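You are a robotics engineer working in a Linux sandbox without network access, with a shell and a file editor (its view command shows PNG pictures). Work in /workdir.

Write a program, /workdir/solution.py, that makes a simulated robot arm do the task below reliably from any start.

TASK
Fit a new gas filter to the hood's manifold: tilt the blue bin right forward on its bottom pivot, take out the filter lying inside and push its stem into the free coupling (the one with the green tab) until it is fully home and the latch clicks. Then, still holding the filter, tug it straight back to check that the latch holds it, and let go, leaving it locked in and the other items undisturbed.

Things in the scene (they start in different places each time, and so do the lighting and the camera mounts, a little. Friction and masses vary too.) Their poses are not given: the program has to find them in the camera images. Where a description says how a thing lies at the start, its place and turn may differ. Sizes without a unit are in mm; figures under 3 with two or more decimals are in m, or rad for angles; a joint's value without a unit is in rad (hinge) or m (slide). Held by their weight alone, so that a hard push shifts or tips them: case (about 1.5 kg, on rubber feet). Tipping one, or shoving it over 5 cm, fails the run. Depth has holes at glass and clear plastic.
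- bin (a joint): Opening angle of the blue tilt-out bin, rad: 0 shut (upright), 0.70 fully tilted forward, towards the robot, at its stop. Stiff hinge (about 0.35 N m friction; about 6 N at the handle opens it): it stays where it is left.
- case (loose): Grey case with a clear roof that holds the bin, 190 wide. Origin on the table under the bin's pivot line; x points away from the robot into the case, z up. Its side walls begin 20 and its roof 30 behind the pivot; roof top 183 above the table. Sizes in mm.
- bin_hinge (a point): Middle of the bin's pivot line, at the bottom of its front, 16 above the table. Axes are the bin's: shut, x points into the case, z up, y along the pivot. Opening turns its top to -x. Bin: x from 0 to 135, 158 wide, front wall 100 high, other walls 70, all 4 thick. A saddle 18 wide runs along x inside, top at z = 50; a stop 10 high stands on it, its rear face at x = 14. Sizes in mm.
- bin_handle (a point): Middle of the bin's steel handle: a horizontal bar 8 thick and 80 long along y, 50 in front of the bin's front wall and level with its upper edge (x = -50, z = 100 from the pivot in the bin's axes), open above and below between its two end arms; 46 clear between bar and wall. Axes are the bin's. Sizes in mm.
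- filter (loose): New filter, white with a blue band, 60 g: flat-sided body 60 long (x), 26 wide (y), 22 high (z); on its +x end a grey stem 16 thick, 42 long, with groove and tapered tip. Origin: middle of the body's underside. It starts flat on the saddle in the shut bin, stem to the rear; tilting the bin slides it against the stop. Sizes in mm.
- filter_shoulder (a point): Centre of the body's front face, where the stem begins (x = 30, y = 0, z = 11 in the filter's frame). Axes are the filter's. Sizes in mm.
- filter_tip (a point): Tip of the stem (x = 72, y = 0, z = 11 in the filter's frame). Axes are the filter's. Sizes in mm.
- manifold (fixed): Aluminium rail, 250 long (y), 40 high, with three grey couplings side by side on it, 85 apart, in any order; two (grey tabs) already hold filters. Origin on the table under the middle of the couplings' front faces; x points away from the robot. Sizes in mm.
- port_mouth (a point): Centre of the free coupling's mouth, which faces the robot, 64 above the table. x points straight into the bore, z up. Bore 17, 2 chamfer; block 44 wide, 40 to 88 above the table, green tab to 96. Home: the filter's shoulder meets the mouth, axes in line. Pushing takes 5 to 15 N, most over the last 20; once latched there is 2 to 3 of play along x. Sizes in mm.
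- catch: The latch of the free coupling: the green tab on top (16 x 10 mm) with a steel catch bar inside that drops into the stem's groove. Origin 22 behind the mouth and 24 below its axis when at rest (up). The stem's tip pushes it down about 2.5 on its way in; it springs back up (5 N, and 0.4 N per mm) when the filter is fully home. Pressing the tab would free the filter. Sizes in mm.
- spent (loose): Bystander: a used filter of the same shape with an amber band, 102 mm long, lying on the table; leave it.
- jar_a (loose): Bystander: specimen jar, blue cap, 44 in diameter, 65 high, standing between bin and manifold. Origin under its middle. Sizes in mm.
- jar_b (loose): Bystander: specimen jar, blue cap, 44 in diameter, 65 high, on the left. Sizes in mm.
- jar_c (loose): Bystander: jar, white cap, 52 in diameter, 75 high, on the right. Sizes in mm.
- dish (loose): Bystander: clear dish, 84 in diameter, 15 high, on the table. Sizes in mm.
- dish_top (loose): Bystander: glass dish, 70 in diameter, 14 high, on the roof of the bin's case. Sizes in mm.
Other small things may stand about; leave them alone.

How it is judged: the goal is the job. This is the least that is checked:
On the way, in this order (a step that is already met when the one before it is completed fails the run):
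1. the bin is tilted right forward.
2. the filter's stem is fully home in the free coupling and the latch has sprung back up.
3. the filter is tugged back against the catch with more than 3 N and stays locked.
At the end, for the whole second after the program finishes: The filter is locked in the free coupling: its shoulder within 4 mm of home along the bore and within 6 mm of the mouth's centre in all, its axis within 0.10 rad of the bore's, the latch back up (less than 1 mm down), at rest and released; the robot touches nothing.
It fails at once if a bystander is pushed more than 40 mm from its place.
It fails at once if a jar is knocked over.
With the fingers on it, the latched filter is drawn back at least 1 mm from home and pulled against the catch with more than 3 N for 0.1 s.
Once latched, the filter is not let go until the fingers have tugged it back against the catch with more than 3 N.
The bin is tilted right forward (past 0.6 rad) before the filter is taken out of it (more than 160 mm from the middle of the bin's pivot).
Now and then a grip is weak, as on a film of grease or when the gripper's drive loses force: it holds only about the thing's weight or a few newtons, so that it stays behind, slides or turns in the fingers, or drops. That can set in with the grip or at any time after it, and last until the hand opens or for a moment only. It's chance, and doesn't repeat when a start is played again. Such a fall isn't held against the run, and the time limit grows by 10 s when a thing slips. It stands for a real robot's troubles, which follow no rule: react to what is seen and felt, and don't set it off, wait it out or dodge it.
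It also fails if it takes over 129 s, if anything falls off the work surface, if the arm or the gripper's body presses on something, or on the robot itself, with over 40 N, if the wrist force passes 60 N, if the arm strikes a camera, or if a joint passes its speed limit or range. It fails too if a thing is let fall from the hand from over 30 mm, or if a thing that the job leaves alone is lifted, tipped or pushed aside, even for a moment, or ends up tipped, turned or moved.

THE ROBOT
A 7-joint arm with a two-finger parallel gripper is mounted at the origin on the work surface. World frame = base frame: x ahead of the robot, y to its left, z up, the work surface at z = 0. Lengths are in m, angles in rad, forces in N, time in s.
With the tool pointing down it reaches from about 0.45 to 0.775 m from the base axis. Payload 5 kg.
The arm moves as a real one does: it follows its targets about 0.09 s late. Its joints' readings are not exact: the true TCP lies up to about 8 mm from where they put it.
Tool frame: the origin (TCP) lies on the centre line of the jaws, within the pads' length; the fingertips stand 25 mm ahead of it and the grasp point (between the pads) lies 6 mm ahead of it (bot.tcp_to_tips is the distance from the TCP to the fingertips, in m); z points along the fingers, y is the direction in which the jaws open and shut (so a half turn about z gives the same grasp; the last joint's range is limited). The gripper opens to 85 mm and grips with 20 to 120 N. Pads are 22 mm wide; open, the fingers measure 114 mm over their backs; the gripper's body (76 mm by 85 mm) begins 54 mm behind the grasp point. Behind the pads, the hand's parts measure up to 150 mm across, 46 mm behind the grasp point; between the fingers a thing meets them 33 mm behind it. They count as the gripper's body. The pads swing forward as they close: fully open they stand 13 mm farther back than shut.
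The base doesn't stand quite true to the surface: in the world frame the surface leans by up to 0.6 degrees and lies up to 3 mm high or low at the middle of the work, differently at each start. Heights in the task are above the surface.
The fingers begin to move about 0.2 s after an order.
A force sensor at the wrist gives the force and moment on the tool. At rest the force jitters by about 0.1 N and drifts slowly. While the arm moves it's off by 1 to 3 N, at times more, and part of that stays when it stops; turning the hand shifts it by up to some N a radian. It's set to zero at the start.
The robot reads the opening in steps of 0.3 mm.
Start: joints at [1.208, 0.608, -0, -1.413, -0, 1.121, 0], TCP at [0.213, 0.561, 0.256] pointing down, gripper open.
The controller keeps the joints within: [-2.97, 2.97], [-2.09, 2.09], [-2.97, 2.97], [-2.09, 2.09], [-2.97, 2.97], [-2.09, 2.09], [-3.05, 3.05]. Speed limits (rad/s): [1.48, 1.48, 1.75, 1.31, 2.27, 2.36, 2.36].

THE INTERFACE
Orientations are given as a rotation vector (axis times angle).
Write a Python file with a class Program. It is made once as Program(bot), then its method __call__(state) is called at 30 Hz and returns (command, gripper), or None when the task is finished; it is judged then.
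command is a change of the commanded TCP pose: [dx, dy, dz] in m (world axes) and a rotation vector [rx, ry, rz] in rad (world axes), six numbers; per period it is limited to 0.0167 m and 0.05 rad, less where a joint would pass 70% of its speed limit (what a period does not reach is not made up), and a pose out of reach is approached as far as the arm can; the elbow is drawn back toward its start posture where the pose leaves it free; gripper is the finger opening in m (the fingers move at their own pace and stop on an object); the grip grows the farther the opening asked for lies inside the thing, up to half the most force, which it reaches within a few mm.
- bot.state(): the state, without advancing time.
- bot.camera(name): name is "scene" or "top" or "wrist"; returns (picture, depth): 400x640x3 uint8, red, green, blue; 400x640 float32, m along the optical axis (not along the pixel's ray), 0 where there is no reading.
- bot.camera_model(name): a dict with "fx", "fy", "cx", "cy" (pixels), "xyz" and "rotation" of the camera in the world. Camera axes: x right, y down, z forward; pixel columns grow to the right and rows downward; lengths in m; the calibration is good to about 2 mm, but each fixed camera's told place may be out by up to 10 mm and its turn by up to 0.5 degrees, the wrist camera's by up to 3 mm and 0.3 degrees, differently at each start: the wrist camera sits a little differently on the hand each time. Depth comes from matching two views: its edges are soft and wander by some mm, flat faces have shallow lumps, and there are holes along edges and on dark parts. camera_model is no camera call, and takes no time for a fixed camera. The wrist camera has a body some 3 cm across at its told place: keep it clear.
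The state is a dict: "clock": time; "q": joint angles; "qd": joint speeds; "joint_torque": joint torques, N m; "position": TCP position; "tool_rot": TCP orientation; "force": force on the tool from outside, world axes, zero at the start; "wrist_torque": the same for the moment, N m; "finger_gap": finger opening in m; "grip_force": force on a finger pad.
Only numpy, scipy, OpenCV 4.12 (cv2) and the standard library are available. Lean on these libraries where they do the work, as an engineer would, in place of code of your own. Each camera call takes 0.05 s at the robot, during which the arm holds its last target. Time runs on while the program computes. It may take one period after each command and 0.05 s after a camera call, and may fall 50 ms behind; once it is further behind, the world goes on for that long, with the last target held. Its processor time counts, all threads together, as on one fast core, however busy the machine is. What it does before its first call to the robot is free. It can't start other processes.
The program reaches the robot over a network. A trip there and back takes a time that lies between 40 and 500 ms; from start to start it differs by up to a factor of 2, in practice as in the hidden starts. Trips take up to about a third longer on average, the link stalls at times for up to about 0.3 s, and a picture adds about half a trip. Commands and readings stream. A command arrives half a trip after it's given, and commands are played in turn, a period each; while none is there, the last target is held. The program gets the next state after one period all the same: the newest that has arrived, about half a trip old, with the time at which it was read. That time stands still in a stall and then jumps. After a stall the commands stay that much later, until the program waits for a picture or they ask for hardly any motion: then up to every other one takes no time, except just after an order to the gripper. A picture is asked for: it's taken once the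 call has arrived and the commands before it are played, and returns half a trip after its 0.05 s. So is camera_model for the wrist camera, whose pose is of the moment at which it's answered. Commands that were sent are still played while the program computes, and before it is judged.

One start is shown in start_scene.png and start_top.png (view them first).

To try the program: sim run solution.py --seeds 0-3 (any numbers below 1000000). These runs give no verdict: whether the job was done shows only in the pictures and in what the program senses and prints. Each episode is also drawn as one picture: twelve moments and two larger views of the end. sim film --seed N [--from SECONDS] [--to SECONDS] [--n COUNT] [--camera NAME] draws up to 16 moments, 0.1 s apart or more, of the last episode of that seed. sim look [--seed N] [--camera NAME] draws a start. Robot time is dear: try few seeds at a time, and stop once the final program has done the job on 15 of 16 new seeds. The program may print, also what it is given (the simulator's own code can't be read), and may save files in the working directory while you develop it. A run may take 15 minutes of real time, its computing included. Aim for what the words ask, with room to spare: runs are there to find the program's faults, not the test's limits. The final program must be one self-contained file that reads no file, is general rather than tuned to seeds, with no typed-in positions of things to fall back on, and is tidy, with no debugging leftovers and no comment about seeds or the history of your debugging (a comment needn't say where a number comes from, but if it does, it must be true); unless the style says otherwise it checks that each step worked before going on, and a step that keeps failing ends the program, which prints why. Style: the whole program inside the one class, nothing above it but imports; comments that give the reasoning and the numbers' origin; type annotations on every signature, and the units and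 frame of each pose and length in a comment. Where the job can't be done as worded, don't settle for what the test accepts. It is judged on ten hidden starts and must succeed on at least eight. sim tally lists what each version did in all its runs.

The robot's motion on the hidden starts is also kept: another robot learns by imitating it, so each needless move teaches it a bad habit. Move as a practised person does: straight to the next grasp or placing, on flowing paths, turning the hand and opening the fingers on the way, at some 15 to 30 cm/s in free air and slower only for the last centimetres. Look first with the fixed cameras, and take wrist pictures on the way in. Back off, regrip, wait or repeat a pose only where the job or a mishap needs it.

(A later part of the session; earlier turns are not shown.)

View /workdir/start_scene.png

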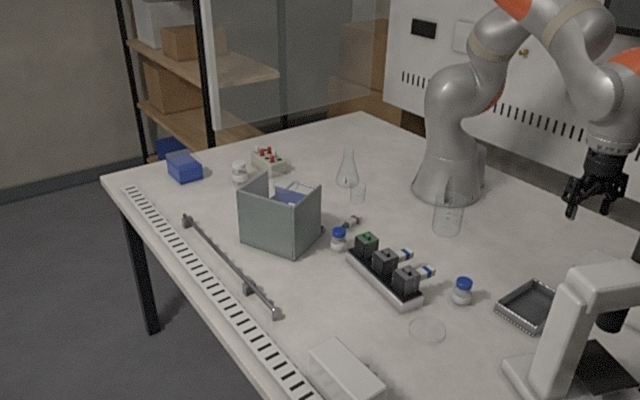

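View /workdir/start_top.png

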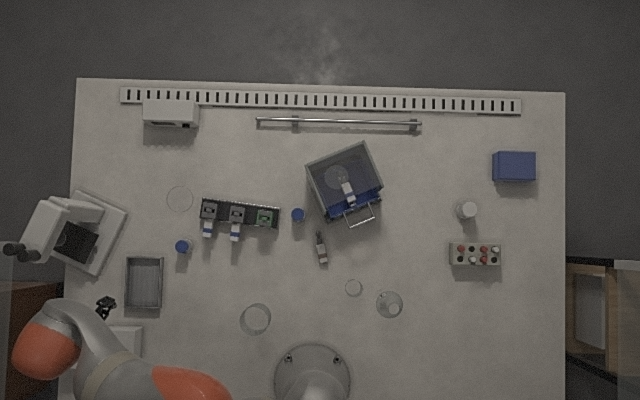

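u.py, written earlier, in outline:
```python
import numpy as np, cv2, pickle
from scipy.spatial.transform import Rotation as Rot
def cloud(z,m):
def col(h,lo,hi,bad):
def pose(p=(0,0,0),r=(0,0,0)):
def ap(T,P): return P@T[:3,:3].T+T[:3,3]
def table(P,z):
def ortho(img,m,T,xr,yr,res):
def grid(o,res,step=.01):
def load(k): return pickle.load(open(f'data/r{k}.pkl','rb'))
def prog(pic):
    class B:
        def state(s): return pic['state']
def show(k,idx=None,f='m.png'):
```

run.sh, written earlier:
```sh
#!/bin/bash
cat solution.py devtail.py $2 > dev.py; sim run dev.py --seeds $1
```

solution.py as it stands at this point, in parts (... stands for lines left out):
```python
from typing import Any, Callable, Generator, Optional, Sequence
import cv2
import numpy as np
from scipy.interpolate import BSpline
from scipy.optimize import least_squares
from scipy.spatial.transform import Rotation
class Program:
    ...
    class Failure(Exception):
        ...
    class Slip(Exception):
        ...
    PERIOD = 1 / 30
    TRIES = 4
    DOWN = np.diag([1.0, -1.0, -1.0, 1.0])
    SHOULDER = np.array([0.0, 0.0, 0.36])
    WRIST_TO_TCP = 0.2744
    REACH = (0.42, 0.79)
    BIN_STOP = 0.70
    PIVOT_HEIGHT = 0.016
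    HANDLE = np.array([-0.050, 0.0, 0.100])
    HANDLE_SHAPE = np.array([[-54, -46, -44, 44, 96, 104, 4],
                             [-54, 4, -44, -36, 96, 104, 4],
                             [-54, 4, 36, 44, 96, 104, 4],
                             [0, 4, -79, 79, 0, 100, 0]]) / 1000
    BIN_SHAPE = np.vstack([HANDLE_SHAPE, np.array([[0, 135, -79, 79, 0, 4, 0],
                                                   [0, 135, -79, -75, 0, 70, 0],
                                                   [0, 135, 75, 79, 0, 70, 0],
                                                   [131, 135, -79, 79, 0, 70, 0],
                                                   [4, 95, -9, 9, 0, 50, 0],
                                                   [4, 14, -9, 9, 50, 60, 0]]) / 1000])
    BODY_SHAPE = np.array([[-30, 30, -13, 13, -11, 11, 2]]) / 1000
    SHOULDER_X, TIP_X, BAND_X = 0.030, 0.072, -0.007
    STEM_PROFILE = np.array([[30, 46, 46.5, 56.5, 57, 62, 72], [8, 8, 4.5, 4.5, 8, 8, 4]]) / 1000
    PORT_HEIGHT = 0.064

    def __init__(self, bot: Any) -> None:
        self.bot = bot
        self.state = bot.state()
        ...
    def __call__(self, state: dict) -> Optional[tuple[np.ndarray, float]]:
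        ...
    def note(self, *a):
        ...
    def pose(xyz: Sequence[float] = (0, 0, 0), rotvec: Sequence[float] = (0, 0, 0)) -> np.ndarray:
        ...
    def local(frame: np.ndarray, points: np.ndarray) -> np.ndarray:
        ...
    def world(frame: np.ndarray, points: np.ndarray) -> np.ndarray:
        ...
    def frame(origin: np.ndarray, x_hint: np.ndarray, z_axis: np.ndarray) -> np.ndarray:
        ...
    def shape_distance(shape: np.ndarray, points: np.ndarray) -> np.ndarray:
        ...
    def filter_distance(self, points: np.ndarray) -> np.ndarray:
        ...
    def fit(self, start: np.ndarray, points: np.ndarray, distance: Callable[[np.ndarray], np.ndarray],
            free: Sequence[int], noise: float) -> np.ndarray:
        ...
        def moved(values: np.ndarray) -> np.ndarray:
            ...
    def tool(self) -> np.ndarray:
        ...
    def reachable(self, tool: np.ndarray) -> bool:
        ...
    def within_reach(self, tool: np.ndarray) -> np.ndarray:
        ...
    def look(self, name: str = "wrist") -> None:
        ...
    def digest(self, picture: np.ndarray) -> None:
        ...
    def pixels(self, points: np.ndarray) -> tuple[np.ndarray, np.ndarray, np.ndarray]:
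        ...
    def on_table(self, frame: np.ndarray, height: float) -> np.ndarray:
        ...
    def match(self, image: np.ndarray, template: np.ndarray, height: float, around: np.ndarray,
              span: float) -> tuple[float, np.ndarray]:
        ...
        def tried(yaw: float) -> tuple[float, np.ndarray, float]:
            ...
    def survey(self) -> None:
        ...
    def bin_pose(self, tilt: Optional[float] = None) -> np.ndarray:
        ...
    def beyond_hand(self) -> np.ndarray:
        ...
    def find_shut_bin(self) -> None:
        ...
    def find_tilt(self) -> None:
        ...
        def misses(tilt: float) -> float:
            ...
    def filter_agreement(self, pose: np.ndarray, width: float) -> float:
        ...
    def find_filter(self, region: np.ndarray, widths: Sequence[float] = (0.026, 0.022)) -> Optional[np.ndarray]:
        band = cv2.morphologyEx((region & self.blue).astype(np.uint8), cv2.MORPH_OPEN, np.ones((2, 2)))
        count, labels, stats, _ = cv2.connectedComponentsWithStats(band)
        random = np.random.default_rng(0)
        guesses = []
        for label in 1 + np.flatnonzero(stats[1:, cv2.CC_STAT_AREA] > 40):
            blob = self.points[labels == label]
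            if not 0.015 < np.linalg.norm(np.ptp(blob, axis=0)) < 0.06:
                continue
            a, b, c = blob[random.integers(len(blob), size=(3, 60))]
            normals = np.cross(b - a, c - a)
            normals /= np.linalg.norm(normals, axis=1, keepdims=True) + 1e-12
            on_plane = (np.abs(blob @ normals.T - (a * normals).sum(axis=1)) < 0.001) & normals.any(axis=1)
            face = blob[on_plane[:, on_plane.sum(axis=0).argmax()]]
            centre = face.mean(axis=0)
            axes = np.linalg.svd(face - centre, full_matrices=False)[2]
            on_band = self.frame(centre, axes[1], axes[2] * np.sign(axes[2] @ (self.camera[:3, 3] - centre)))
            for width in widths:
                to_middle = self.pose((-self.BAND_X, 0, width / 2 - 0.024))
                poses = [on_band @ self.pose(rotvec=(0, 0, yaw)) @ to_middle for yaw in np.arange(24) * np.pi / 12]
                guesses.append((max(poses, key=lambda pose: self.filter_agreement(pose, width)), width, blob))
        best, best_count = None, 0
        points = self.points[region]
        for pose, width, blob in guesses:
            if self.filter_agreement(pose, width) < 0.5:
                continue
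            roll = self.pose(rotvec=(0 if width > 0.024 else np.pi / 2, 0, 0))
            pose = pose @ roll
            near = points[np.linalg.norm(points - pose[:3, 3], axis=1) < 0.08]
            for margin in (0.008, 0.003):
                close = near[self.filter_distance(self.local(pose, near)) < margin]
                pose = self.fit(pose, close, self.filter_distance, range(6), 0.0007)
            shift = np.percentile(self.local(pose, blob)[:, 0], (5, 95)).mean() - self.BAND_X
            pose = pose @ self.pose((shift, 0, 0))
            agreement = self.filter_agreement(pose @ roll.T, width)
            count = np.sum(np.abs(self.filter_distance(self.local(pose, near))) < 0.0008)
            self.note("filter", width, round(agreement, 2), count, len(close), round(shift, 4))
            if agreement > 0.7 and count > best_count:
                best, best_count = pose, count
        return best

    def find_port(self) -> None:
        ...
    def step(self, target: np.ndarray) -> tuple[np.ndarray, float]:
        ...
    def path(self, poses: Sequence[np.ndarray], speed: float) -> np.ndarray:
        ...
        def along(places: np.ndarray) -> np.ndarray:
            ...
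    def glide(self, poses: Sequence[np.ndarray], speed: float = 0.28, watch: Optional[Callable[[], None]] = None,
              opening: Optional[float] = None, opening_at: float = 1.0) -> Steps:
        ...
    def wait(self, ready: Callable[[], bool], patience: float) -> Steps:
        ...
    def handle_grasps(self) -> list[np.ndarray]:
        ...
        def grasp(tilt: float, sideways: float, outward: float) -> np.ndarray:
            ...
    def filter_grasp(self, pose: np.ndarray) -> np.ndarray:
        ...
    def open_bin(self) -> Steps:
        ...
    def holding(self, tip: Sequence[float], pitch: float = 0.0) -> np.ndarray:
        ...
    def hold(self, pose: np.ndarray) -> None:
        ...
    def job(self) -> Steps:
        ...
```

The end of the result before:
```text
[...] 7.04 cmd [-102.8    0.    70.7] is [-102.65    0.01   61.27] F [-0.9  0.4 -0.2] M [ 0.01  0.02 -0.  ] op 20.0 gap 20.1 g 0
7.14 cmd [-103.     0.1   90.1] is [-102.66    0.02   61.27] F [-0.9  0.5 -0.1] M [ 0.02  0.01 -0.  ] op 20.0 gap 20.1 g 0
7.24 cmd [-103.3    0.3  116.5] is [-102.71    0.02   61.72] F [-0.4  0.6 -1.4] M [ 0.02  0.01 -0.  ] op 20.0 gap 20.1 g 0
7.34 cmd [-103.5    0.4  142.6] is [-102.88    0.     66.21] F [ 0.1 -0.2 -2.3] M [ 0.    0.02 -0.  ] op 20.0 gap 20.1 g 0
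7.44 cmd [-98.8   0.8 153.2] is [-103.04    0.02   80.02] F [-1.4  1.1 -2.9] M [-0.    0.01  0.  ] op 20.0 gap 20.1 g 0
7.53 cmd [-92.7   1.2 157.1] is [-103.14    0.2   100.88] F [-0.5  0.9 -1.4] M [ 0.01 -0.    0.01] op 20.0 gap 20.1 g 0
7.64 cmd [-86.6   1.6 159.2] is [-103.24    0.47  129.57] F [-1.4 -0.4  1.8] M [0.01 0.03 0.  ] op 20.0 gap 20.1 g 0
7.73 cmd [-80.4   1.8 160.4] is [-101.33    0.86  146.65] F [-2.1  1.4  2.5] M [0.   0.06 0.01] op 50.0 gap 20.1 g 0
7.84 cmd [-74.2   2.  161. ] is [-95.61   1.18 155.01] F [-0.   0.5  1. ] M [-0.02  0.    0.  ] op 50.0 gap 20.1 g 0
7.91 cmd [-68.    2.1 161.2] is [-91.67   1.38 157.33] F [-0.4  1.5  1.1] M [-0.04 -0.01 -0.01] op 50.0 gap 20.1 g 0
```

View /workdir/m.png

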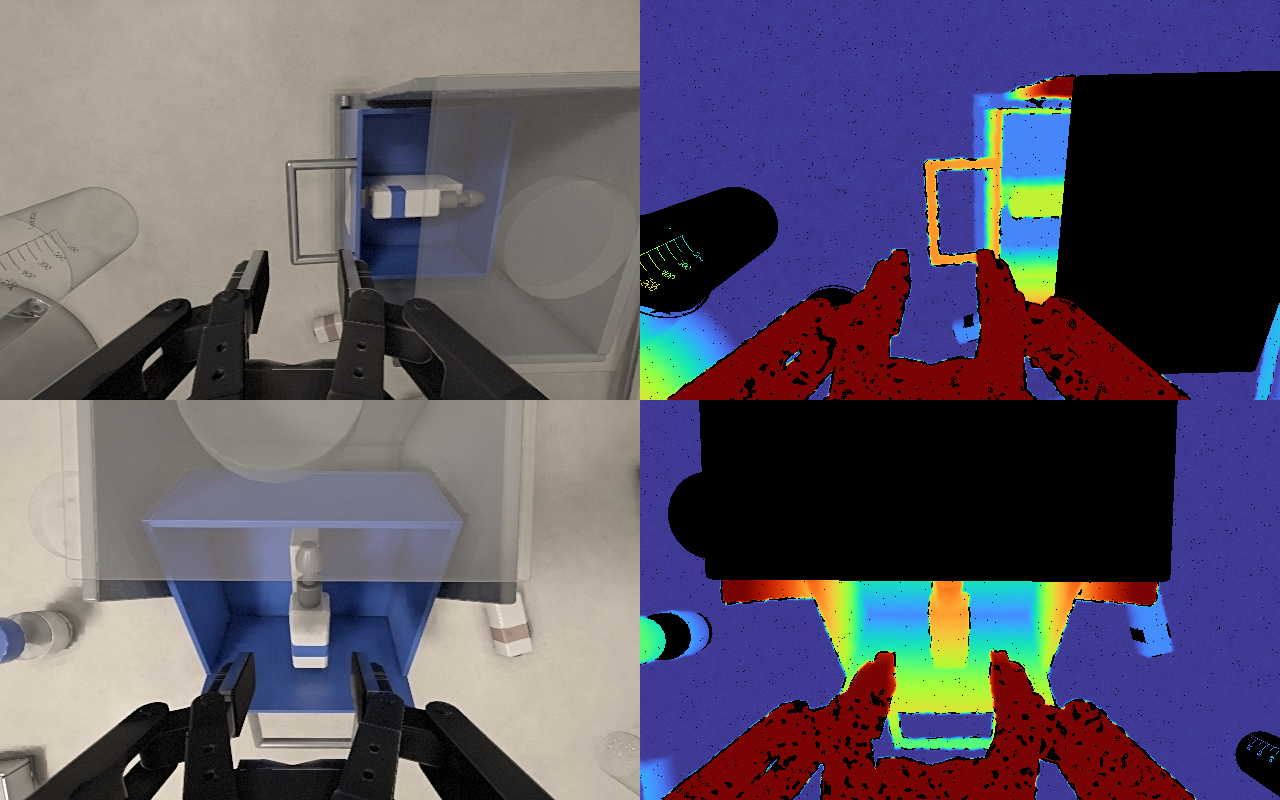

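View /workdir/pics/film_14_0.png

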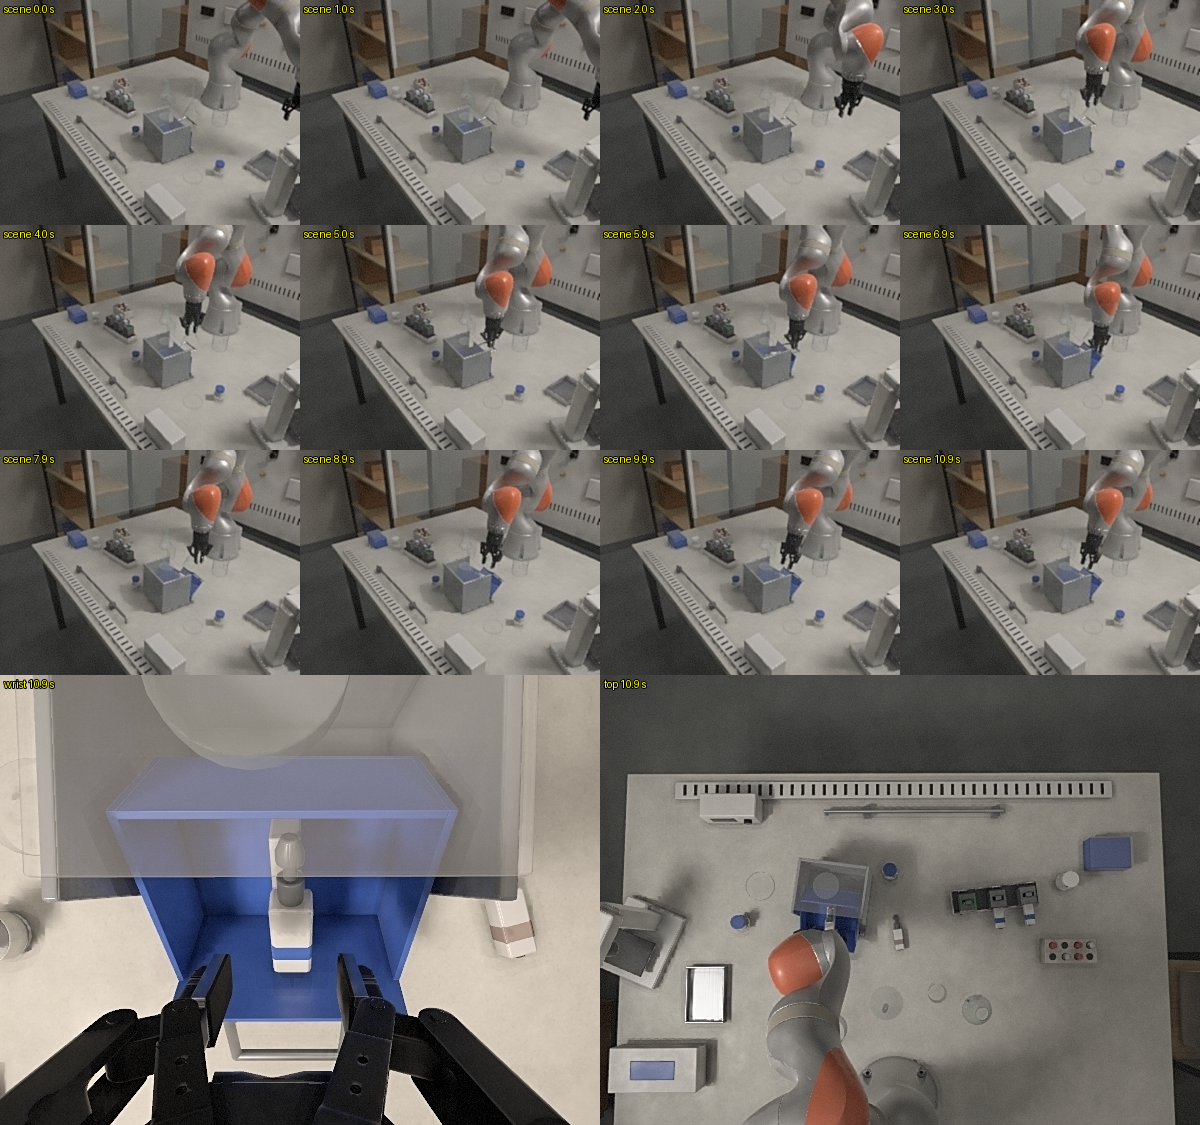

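```bash
cd /workdir; cat > t5.py <<'E'
from u import *
L,P=load(0); p=prog(P[2]); p.find_tilt()
region = p.beyond_hand()
d=p.shape_distance(p.BIN_SHAPE, p.local(p.bin_pose(), p.points.reshape(-1,3))).reshape(400,640)
region&=(d>.004)&(np.abs(p.local(p.hinge, p.points)) < (0.12, 0.08, 0.2)).all(axis=2)
a=P[2]['im'][...,::-1].copy(); a[region]=a[region]//2+np.array([0,100,0],'u1'); a[region&p.blue]=(0,0,255)
cv2.imwrite('m.png',cv2.resize(np.vstack([a[150:370,160:480],col(d,-.005,.005,p.depth==0)[150:370,160:480]]),None,fx=3,fy=3,interpolation=0))
Q=p.local(p.bin_pose(),p.points[180:280:3,310]);print(np.c_[Q*1e3,P[2]['im'][180:280:3,310]].round(1))
E
python3 t5.py
```

View /workdir/m.png

```text
tilt 0.6908779943065039 [0.     0.0006 0.0012]
[[205.2  -8.  205.8 145.  140.  135. ]
 [ 91.7  -3.9  64.7 102.   99.   96. ]
 [ 90.6  -3.9  66.1  64.   62.   60. ]
 [ 90.3  -4.   68.5 111.  108.  105. ]
 [ 87.9  -4.   68.5 101.   97.   93. ]
 [ 85.3  -3.9  68.3 105.  101.   97. ]
 [ 83.9  -3.9  69.4  99.   95.   91. ]
 [ 80.6  -3.9  68.5  96.   92.   89. ]
 [ 77.7  -3.9  68.1  92.   88.   84. ]
 [ 76.3  -3.9  69.4  80.   76.   71. ]
 [ 74.1  -3.9  69.8 120.  113.  106. ]
 [ 72.7  -3.9  71.1 147.  139.  130. ]
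 [ 70.2  -3.8  71.3 156.  147.  138. ]
 [ 67.8  -3.8  71.6 155.  146.  137. ]
 [ 65.4  -3.8  71.9 153.  144.  135. ]
 [ 63.2  -3.8  72.5 159.  151.  141. ]
 [ 60.3  -3.8  72.5 170.  161.  151. ]
 [ 56.6  -3.7  71.8 176.  167.  157. ]
 [ 54.2  -3.7  72.2 196.  186.  175. ]
 [ 50.2  -3.7  71.4 213.  202.  191. ]
 [ 48.8  -3.7  72.9 216.  205.  194. ]
 [ 44.9  -3.6  72.3 221.  214.  210. ]
 [ 42.1  -3.6  72.7  84.   95.  133. ]
 [ 37.8  -3.5  71.8  86.  109.  175. ]
 [ 35.6  -3.5  72.8  85.  110.  177. ]
 [ 32.1  -3.5  72.7  79.   96.  146. ]
 [ 28.7  -3.5  72.8 219.  215.  220. ]
 [ 23.9  -3.4  71.9 217.  207.  197. ]
 [ 21.   -3.4  72.5 216.  206.  197. ]
 [ 15.3  -3.3  71.1 209.  209.  220. ]
 [  4.8  -3.1  66.5  44.   57.   94. ]
 [  3.9  -3.2  68.7  44.   60.  105. ]
 [  4.5  -3.2  71.9  53.   70.  118. ]
 [  3.6  -3.3  74.   55.   72.  120. ]]
```

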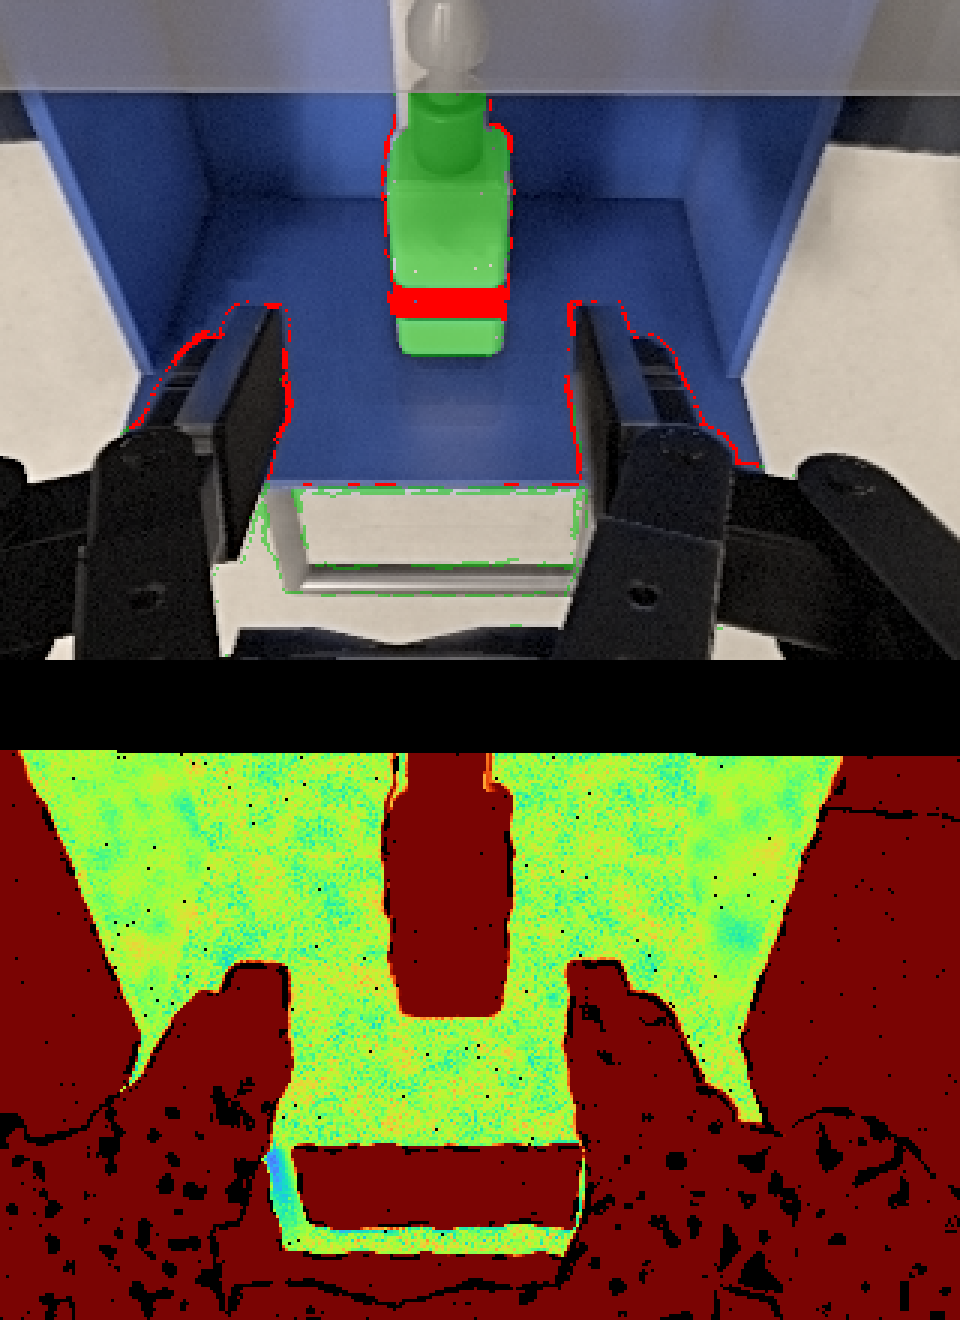

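```bash
cd /workdir; python3 - <<'E'
s=open('solution.py').read()
s=s.replace("""        band = cv2.morphologyEx((region & self.blue).astype(np.uint8), cv2.MORPH_OPEN, np.ones((2, 2)))
""","""        steps = cv2.morphologyEx(cv2.medianBlur(self.depth, 3), cv2.MORPH_GRADIENT, np.ones((3, 3)))
        region = region & (steps < 0.04 * self.depth)
        band = cv2.morphologyEx((region & self.blue).astype(np.uint8), cv2.MORPH_OPEN, np.ones((3, 3)))
""").replace("0.030, 0.072, -0.007","0.030, 0.072, -0.0075")
open('solution.py','w').write(s)
E
echo "print(p.local(p.bin_pose(),p.find_filter(region)[:3,3]))" >> t5.py; python3 t5.py | tail -3; ./run.sh 0
```

```text
filter 0.026 0.96 2348 2767 -0.0001
filter 0.022 0.96 2058 2766 -0.0002
[ 0.0441 -0.0018  0.0613]
seed 0: ran (26.37 s, 0.4 s of it while the program computed)
  peaks (forces smoothed over 0.04 s; joint_speed as a share of its limit): {'wrist_N': 33.46, 'joint_speed': 0.56}
  printed:
    0.6 roof 0.9733823537826538
    0.6 manifold [0.24, 0.51, 0.92]
    0.6 handle lean (np.float64(0.0), np.float64(0.0))
    3.3 handle 0.9635004397537379 2274 [-0.0127 -0.0037  0.    ]
    3.3 handle lean (np.float64(0.0), np.float64(0.0))
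    6.8 lean 25.0
    9.3 tilt 0.690116246794532 [-0.      0.001   0.0011]
    9.3 filter 0.026 0.94 2373 2718 0.0002
    9.3 filter 0.022 0.96 2052 2714 0.0
    9.3 in bin [ 0.0441 -0.0017  0.0614] [-0.0095  0.0084 -0.0236]
    9.3 lean 25.0
    10.8 in hand [ 0.075  -0.     -0.0163] 25.000000000000004 -4.666569151018592e-15
    13.7 port 0.08960877426824582 0.0044672481284159715 0.001245966724264806 1.2586161208423985 0.020150778561523017 [0.0218 0.0228]
    13.7 filter 0.026 0.96 6548 8150 -0.0007
    13.7 filter 0.022 0.96 5875 8012 -0.0004
    13.7 in hand [ 0.074  -0.0001 -0.0164] 25.2657304266711 -0.2897839262415252
    24.9 port 0.08952394914104857 0.0012153547476908967 0.0011656773856448274 -0.29003699170837777 0.0200123517558996 [0.0457 0.0452]
    done
    saved 1
seed 0 drawn, picture: /workdir/pics/film_15_0.png
1 run
```

```bash
cd /workdir; python3 -c "
from u import *
show(1,[3,4]); trace(1,14.5,24,'port')"
```

View /workdir/m.png

View /workdir/pics/film_15_0.png

```text
14.50 cmd [-4.4 -0.   0. ] is [-11.88  -0.24  26.25] F [ 1.4 -0.8 -0.4] M [-0.06 -0.43  0.01] op 15.0 gap 24.8 g 59
14.60 cmd [-2.2 -0.   0. ] is [-11.19  -0.07  12.25] F [ 1.4 -1.4 -1.8] M [-0.08 -0.53  0.02] op 15.0 gap 24.8 g 59
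14.69 cmd [-1.5  0.  -0. ] is [-10.17   0.26   2.47] F [ 1.9 -1.5 -4. ] M [-0.07 -0.63  0.01] op 15.0 gap 24.8 g 59
14.78 cmd [-0.  0.  0.] is [-7.17  0.13  0.1 ] F [ 1.3 -1.5 -1.6] M [-0.07 -0.59  0.02] op 15.0 gap 24.8 g 59
14.88 cmd [ 1.5  0.  -0. ] is [-3.33  0.1  -0.05] F [ 1.6 -2.2 -2.1] M [-0.08 -0.62  0.02] op 15.0 gap 24.8 g 59
15.00 cmd [3. 0. 0.] is [-1.87  0.07 -0.03] F [ 0.6 -1.6 -2. ] M [-0.07 -0.57  0.01] op 15.0 gap 24.8 g 59
15.10 cmd [ 4.5  0.  -0. ] is [-0.57  0.06 -0.01] F [ 0.8 -1.2 -1.3] M [-0.06 -0.58  0.02] op 15.0 gap 24.8 g 59
15.20 cmd [6. 0. 0.] is [0.91 0.06 0.  ] F [ 0.9 -1.9 -1.5] M [-0.06 -0.58  0.02] op 15.0 gap 24.8 g 59
15.28 cmd [ 7.5  0.  -0. ] is [ 2.07  0.06 -0.  ] F [ 1.1 -1.7 -1.8] M [-0.07 -0.58  0.02] op 15.0 gap 24.8 g 59
15.39 cmd [9. 0. 0.] is [ 3.67  0.06 -0.  ] F [ 0.9 -2.  -1.8] M [-0.07 -0.57  0.02] op 15.0 gap 24.8 g 59
15.49 cmd [10.5  0.  -0. ] is [ 5.17  0.06 -0.  ] F [ 0.5 -1.7 -1.6] M [-0.07 -0.57  0.02] op 15.0 gap 24.8 g 59
15.58 cmd [12.  0.  0.] is [ 6.54  0.06 -0.  ] F [ 1.  -2.  -1.7] M [-0.04 -0.54  0.01] op 15.0 gap 24.8 g 59
15.68 cmd [13.5  0.  -0. ] is [ 7.97  0.13 -0.  ] F [ 1.   0.3 -0.3] M [ 0.26 -0.44 -0.02] op 15.0 gap 24.8 g 59
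15.79 cmd [15.  0.  0.] is [9.63 0.2  0.02] F [ 0.5  0.9 -0. ] M [ 0.36 -0.38 -0.02] op 15.0 gap 24.8 g 59
15.90 cmd [16.5  0.  -0. ] is [11.26  0.22  0.02] F [0.  1.1 0.4] M [ 0.41 -0.35 -0.02] op 15.0 gap 24.8 g 59
15.98 cmd [18.  0.  0.] is [12.5   0.22  0.02] F [0.1 1.4 0.5] M [ 0.43 -0.35 -0.05] op 15.0 gap 24.8 g 59
16.10 cmd [19.5  0.  -0. ] is [14.25  0.23  0.02] F [0.2 1.2 0.8] M [ 0.43 -0.34 -0.04] op 15.0 gap 24.8 g 59
16.18 cmd [21.  0.  0.] is [15.5   0.23  0.03] F [0.1 0.7 0.8] M [ 0.42 -0.35 -0.04] op 15.0 gap 24.8 g 59
16.27 cmd [22.5  0.  -0. ] is [16.88  0.22  0.03] F [0.1 0.8 0.9] M [ 0.42 -0.34 -0.05] op 15.0 gap 24.8 g 59
16.40 cmd [24.  0.  0.] is [18.75  0.22  0.03] F [-0.6  0.6  0.8] M [ 0.4  -0.35 -0.03] op 15.0 gap 24.8 g 59
16.49 cmd [25.5  0.  -0. ] is [20.13  0.22  0.03] F [0.3 0.9 0.5] M [ 0.39 -0.37 -0.04] op 15.0 gap 24.8 g 59
16.60 cmd [27.  0.  0.] is [21.67  0.17  0.04] F [-1.4  0.1  1.7] M [ 0.25 -0.05 -0.03] op 15.0 gap 24.8 g 59
16.70 cmd [28.5  0.  -0. ] is [22.58  0.13  0.05] F [-3.6  0.4  2.8] M [ 0.25  0.28 -0.02] op 15.0 gap 24.8 g 59
16.80 cmd [30.  0.  0.] is [23.91  0.12  0.06] F [-3.   0.1  3. ] M [ 0.24  0.28 -0.03] op 15.0 gap 24.8 g 59
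16.88 cmd [31.5  0.  -0. ] is [25.15  0.1   0.07] F [-3.  -0.5  3.7] M [ 0.21  0.4  -0.01] op 15.0 gap 24.8 g 59
17.00 cmd [33.  0.  0.] is [26.87  0.14  0.07] F [-3.1  0.7  4.2] M [ 0.39 -0.12 -0.08] op 15.0 gap 24.8 g 59
17.10 cmd [34.5  0.  -0. ] is [28.62  0.17  0.12] F [-0.5  0.9  4.2] M [ 0.37 -0.15 -0.06] op 15.0 gap 24.8 g 60
17.20 cmd [36.  0.  0.] is [30.11  0.17  0.13] F [-0.9  0.7  3.7] M [ 0.41 -0.1  -0.08] op 15.0 gap 24.8 g 60
17.30 cmd [37.5  0.  -0. ] is [31.6   0.18  0.13] F [-1.3  1.   3.9] M [ 0.43 -0.09 -0.08] op 15.0 gap 24.8 g 60
17.40 cmd [38.2  0.   0. ] is [33.1   0.18  0.13] F [-1.3  0.8  3.9] M [ 0.44 -0.07 -0.09] op 15.0 gap 24.8 g 60
17.48 cmd [38.5  0.   0. ] is [34.23  0.19  0.13] F [-1.   0.9  3.7] M [ 0.43 -0.06 -0.09] op 15.0 gap 24.8 g 60
17.59 cmd [38.8  0.   0. ] is [35.98  0.2   0.13] F [-1.3  1.4  3.5] M [ 0.46 -0.06 -0.1 ] op 15.0 gap 24.8 g 60
17.69 cmd [39.1  0.   0. ] is [37.45  0.2   0.13] F [-1.1  1.5  4. ] M [ 0.47 -0.09 -0.11] op 15.0 gap 24.8 g 60
17.80 cmd [39.4  0.   0. ] is [38.2   0.21  0.13] F [-1.   1.8  4.4] M [ 0.5  -0.08 -0.11] op 15.0 gap 24.8 g 60
17.90 cmd [39.7  0.  -0. ] is [38.67  0.29  0.11] F [2.4 2.6 1.8] M [ 0.65 -0.68 -0.18] op 15.0 gap 24.8 g 59
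17.99 cmd [40.  0. -0.] is [39.01  0.31  0.11] F [1.4 2.3 2.3] M [ 0.66 -0.47 -0.16] op 15.0 gap 24.8 g 59
18.10 cmd [40.3  0.  -0. ] is [39.14  0.31  0.07] F [-0.7  2.4  2.9] M [ 0.69 -0.07 -0.17] op 15.0 gap 24.8 g 59
18.20 cmd [40.6  0.  -0. ] is [39.39  0.32  0.06] F [-0.7  2.4  2.5] M [ 0.71 -0.05 -0.17] op 15.0 gap 24.8 g 59
18.29 cmd [40.9  0.   0. ] is [39.67  0.32  0.06] F [-0.4  2.4  2.7] M [ 0.71 -0.06 -0.17] op 15.0 gap 24.8 g 59
18.39 cmd [41.2  0.   0. ] is [39.97  0.33  0.06] F [-0.7  2.2  2.9] M [ 0.72 -0.05 -0.17] op 15.0 gap 24.8 g 59
18.48 cmd [41.5  0.   0. ] is [40.21  0.33  0.06] F [-0.5  2.3  2.9] M [ 0.73 -0.05 -0.17] op 15.0 gap 24.8 g 59
18.58 cmd [41.8  0.   0. ] is [40.54  0.33  0.06] F [-0.7  2.4  3.2] M [ 0.72 -0.04 -0.17] op 15.0 gap 24.8 g 59
18.69 cmd [42.1  0.   0. ] is [40.86  0.33  0.07] F [-0.9  2.6  2.9] M [ 0.74 -0.03 -0.17] op 15.0 gap 24.8 g 59
18.79 cmd [42.4  0.  -0. ] is [41.16  0.34  0.06] F [-0.8  2.7  2.9] M [ 0.74 -0.02 -0.19] op 15.0 gap 24.8 g 59
18.89 cmd [42.7  0.  -0. ] is [41.46  0.34  0.07] F [-0.6  2.5  3. ] M [ 0.75 -0.01 -0.19] op 15.0 gap 24.8 g 59
18.98 cmd [43.  0. -0.] is [41.56  0.34  0.05] F [-3.5  2.4  3.4] M [ 0.76  0.55 -0.22] op 15.0 gap 24.8 g 59
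19.09 cmd [43.3  0.  -0. ] is [41.64  0.34  0.  ] F [-6.5  2.5  4.1] M [ 0.8   1.18 -0.27] op 15.0 gap 24.8 g 59
19.19 cmd [43.6  0.  -0. ] is [41.7   0.33 -0.03] F [-9.3  3.1  4.7] M [ 0.83  1.76 -0.3 ] op 15.0 gap 24.8 g 59
19.28 cmd [43.9  0.   0. ] is [41.75  0.31 -0.07] F [-12.1   3.1   5.2] M [ 0.82  2.3  -0.33] op 15.0 gap 24.8 g 59
19.39 cmd [44.2  0.   0. ] is [41.81  0.28 -0.11] F [-15.3   3.    5.7] M [ 0.8   2.94 -0.36] op 15.0 gap 24.8 g 59
19.48 cmd [44.5  0.   0. ] is [41.86  0.28 -0.15] F [-17.9   3.1   6.1] M [ 0.82  3.47 -0.38] op 15.0 gap 24.8 g 59
19.57 cmd [44.8  0.   0. ] is [41.92  0.28 -0.19] F [-20.2   3.4   6.8] M [ 0.86  3.98 -0.41] op 15.0 gap 24.5 g 59
19.70 cmd [44.5  0.   0. ] is [41.99  0.28 -0.25] F [-23.8   3.7   7.5] M [ 0.91  4.68 -0.47] op 15.0 gap 24.5 g 59
19.76 cmd [44.2  0.   0. ] is [42.03  0.27 -0.27] F [-25.6   3.8   7.8] M [ 0.94  5.03 -0.49] op 15.0 gap 24.5 g 59
19.88 cmd [43.9  0.   0. ] is [42.1   0.27 -0.32] F [-29.1   4.    8.4] M [ 0.96  5.67 -0.52] op 15.0 gap 24.5 g 59
19.99 cmd [43.6  0.  -0. ] is [42.12  0.27 -0.37] F [-30.2   4.3   9. ] M [ 1.    5.97 -0.54] op 15.0 gap 24.5 g 59
20.07 cmd [43.3  0.  -0. ] is [42.09  0.27 -0.35] F [-28.    4.4   8.7] M [ 0.99  5.53 -0.53] op 15.0 gap 24.5 g 59
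20.18 cmd [43.  0. -0.] is [42.06  0.27 -0.3 ] F [-24.8   4.    8.2] M [ 0.94  4.89 -0.48] op 15.0 gap 24.5 g 59
20.29 cmd [42.7  0.  -0. ] is [41.99  0.28 -0.25] F [-21.7   3.8   7.2] M [ 0.92  4.23 -0.45] op 15.0 gap 24.5 g 59
20.39 cmd [42.4  0.  -0. ] is [41.94  0.28 -0.21] F [-18.8   3.5   6.9] M [ 0.89  3.64 -0.41] op 15.0 gap 24.5 g 59
20.49 cmd [42.1  0.   0. ] is [41.88  0.28 -0.17] F [-15.9   3.3   6.1] M [ 0.86  3.08 -0.39] op 15.0 gap 24.5 g 59
20.60 cmd [41.8  0.   0. ] is [41.82  0.29 -0.12] F [-12.5   3.1   5.7] M [ 0.84  2.45 -0.37] op 15.0 gap 24.5 g 59
20.69 cmd [41.5  0.   0. ] is [41.76  0.29 -0.08] F [-9.8  3.   5.1] M [ 0.81  1.93 -0.33] op 15.0 gap 24.5 g 59
20.78 cmd [41.2  0.   0. ] is [41.71  0.3  -0.04] F [-7.6  2.9  4.6] M [ 0.78  1.4  -0.29] op 15.0 gap 24.5 g 60
20.90 cmd [40.9  0.   0. ] is [41.63  0.3   0.  ] F [-4.3  2.7  3.9] M [ 0.75  0.75 -0.26] op 15.0 gap 24.5 g 60
20.96 cmd [40.6  0.  -0. ] is [41.6   0.3   0.03] F [-2.7  2.6  3.7] M [ 0.74  0.44 -0.23] op 15.0 gap 24.5 g 60
21.09 cmd [40.3  0.  -0. ] is [41.5   0.31  0.08] F [0.9 2.3 2.9] M [ 0.69 -0.3  -0.18] op 15.0 gap 24.5 g 60
21.20 cmd [40.  0. -0.] is [41.39  0.31  0.11] F [2.7 2.3 2.6] M [ 0.67 -0.7  -0.14] op 15.0 gap 24.5 g 60
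21.30 cmd [39.7  0.  -0. ] is [41.12  0.31  0.12] F [2.5 2.6 2.3] M [ 0.65 -0.69 -0.14] op 15.0 gap 24.5 g 60
21.40 cmd [39.4  0.   0. ] is [40.82  0.31  0.12] F [2.7 2.5 2.6] M [ 0.66 -0.7  -0.14] op 15.0 gap 24.5 g 60
21.49 cmd [39.1  0.   0. ] is [40.55  0.31  0.12] F [2.4 2.6 2.2] M [ 0.66 -0.7  -0.14] op 15.0 gap 24.5 g 60
21.60 cmd [38.8  0.   0. ] is [40.22  0.31  0.12] F [2.8 2.4 2.1] M [ 0.64 -0.7  -0.14] op 15.0 gap 24.5 g 60
21.70 cmd [38.5  0.   0. ] is [39.92  0.31  0.12] F [2.5 2.3 1.9] M [ 0.65 -0.7  -0.14] op 15.0 gap 24.5 g 60
21.80 cmd [38.2  0.   0. ] is [39.62  0.31  0.12] F [2.9 2.5 2. ] M [ 0.66 -0.72 -0.14] op 15.0 gap 24.5 g 60
21.90 cmd [37.9  0.   0. ] is [39.32  0.31  0.11] F [2.7 2.3 2.3] M [ 0.64 -0.72 -0.14] op 15.0 gap 24.5 g 60
21.98 cmd [37.6  0.  -0. ] is [39.07  0.31  0.11] F [2.9 2.4 2.2] M [ 0.65 -0.79 -0.14] op 15.0 gap 24.5 g 60
22.08 cmd [37.3  0.  -0. ] is [38.95  0.31  0.14] F [5.5 2.3 1.9] M [ 0.65 -1.31 -0.14] op 15.0 gap 24.5 g 60
22.15 cmd [37.  0. -0.] is [38.88  0.31  0.16] F [7.  2.3 1.3] M [ 0.63 -1.61 -0.14] op 15.0 gap 24.5 g 60
22.15 cmd [36.7  0.  -0. ] is [38.88  0.31  0.16] F [7.  2.3 1.3] M [ 0.63 -1.61 -0.14] op 15.0 gap 24.5 g 60
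22.40 cmd [36.4  0.  -0. ] is [38.63  0.33  0.25] F [12.9  2.2  0.1] M [ 0.6  -2.84 -0.12] op 15.0 gap 24.5 g 60
22.50 cmd [36.1  0.   0. ] is [38.59  0.34  0.27] F [13.7  2.2 -0.1] M [ 0.59 -2.95 -0.12] op 15.0 gap 24.5 g 60
22.60 cmd [35.8  0.   0. ] is [38.52  0.33  0.28] F [15.1  2.1 -0.3] M [ 0.6  -3.27 -0.11] op 15.0 gap 24.5 g 60
22.68 cmd [35.5  0.   0. ] is [38.45  0.34  0.31] F [17.3  1.8 -0.9] M [ 0.57 -3.7  -0.11] op 15.0 gap 24.5 g 60
22.80 cmd [35.5 -0.   0. ] is [38.33  0.34  0.35] F [20.1  2.  -1.5] M [ 0.56 -4.26 -0.11] op 15.0 gap 24.5 g 60
22.89 cmd [36. -0.  0.] is [38.24  0.35  0.38] F [22.4  2.1 -1.8] M [ 0.55 -4.7  -0.1 ] op 15.0 gap 24.5 g 60
22.98 cmd [36.8 -0.   0. ] is [38.15  0.36  0.41] F [24.2  1.7 -2.2] M [ 0.52 -5.12 -0.09] op 15.0 gap 24.5 g 60
23.10 cmd [37.3 -0.   0. ] is [38.03  0.36  0.45] F [26.9  1.5 -2.6] M [ 0.51 -5.68 -0.07] op 50.0 gap 24.5 g 60
23.19 cmd [37.4  0.   0. ] is [37.95  0.37  0.48] F [28.6  1.4 -3.1] M [ 0.51 -6.04 -0.08] op 50.0 gap 24.5 g 60
23.28 cmd [37.4  0.   0. ] is [37.97  0.38  0.48] F [26.   1.5 -2.8] M [ 0.53 -5.53 -0.08] op 50.0 gap 24.5 g 60
23.40 cmd [37.4  0.   0. ] is [38.24  0.43  0.4 ] F [19.6  2.2 -1.4] M [ 0.64 -4.19 -0.12] op 50.0 gap 24.5 g 60
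23.48 cmd [37.4  0.   0. ] is [38.43  0.41  0.32] F [15.4  2.5 -0.3] M [ 0.67 -3.3  -0.15] op 50.0 gap 24.5 g 60
23.58 cmd [37.4  0.   0. ] is [38.53  0.4   0.27] F [13.1  1.6 -1.1] M [ 0.53 -2.8  -0.11] op 50.0 gap 25.1 g 38
23.70 cmd [37.4  0.   0. ] is [37.48  0.05  0.03] F [ 0.6 -1.7 -0.6] M [-0.07 -0.52  0.03] op 50.0 gap 41.5 g 0
23.80 cmd [37.4  0.   1.1] is [37.45  0.03  0.02] F [ 0.8 -1.7 -0.8] M [-0.06 -0.51  0.02] op 50.0 gap 49.9 g 0
23.90 cmd [37.4  0.1  8.8] is [37.46  0.05  0.02] F [ 0.8 -1.7 -0.8] M [-0.07 -0.52  0.02] op 50.0 gap 49.9 g 0
23.98 cmd [37.3  0.4 26.5] is [37.46  0.05  0.02] F [ 0.7 -1.8 -0.9] M [-0.07 -0.53  0.  ] op 50.0 gap 49.9 g 0
```

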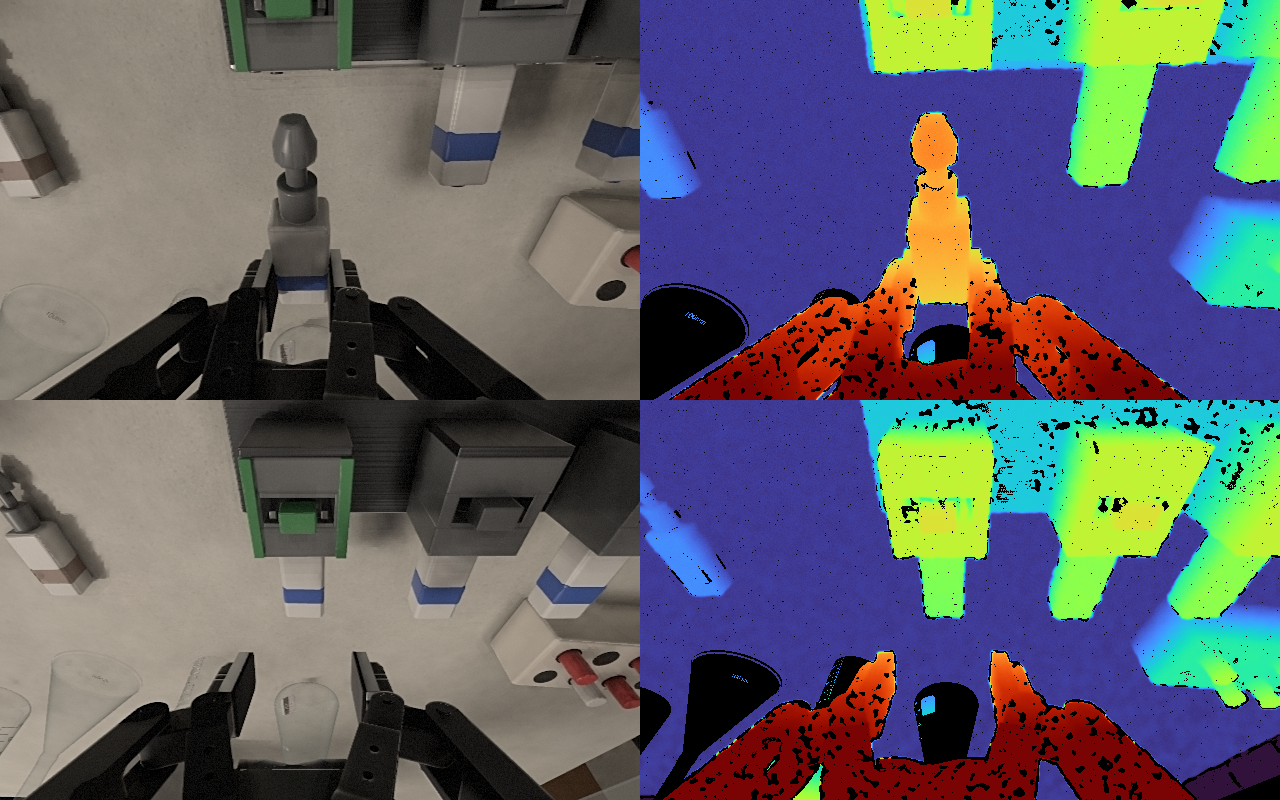

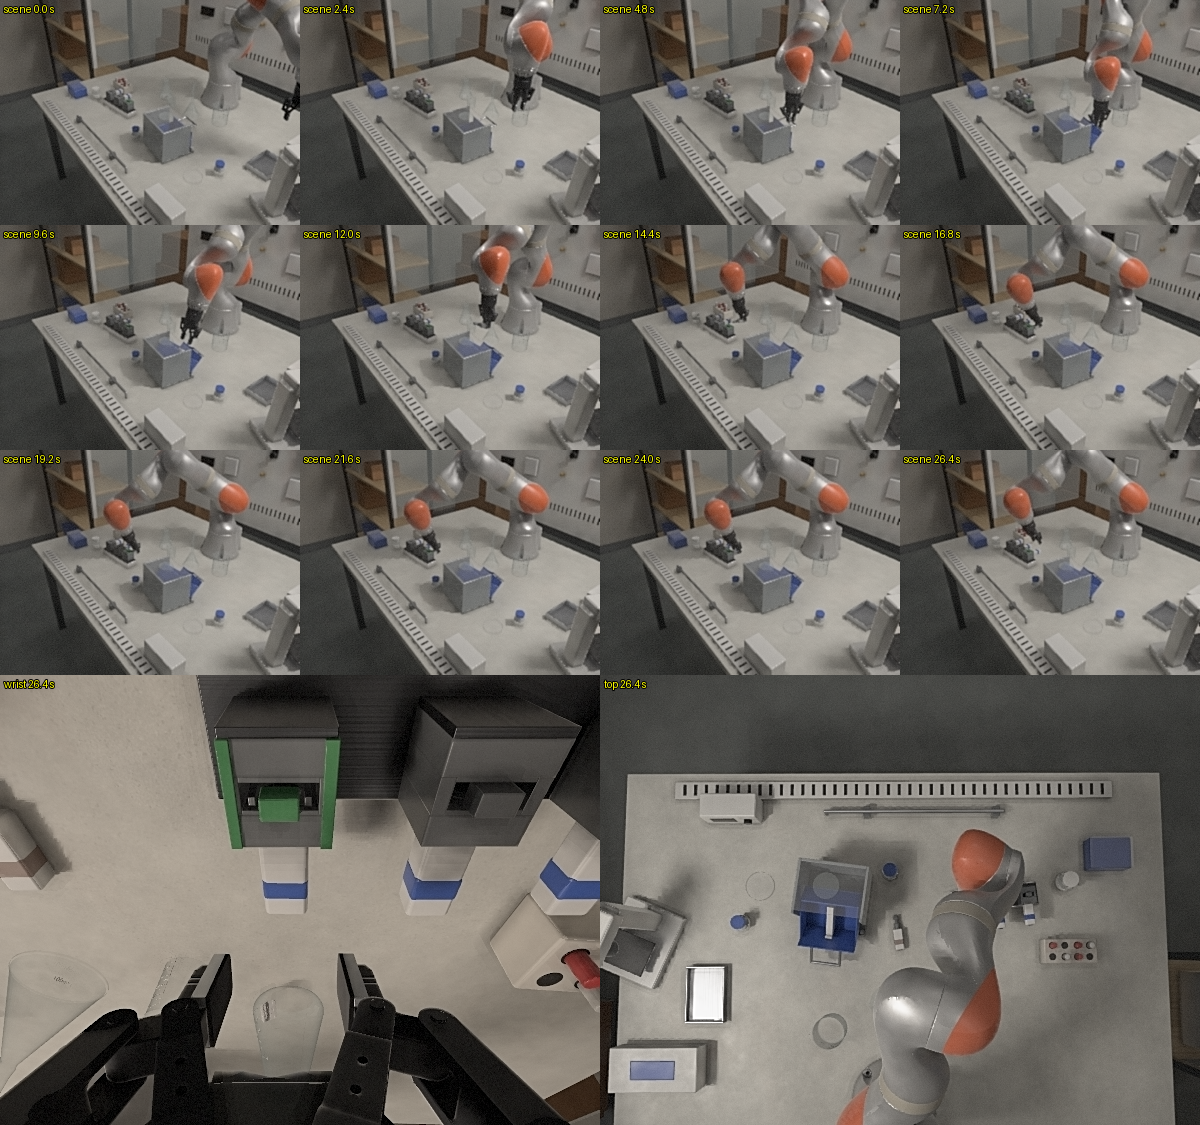

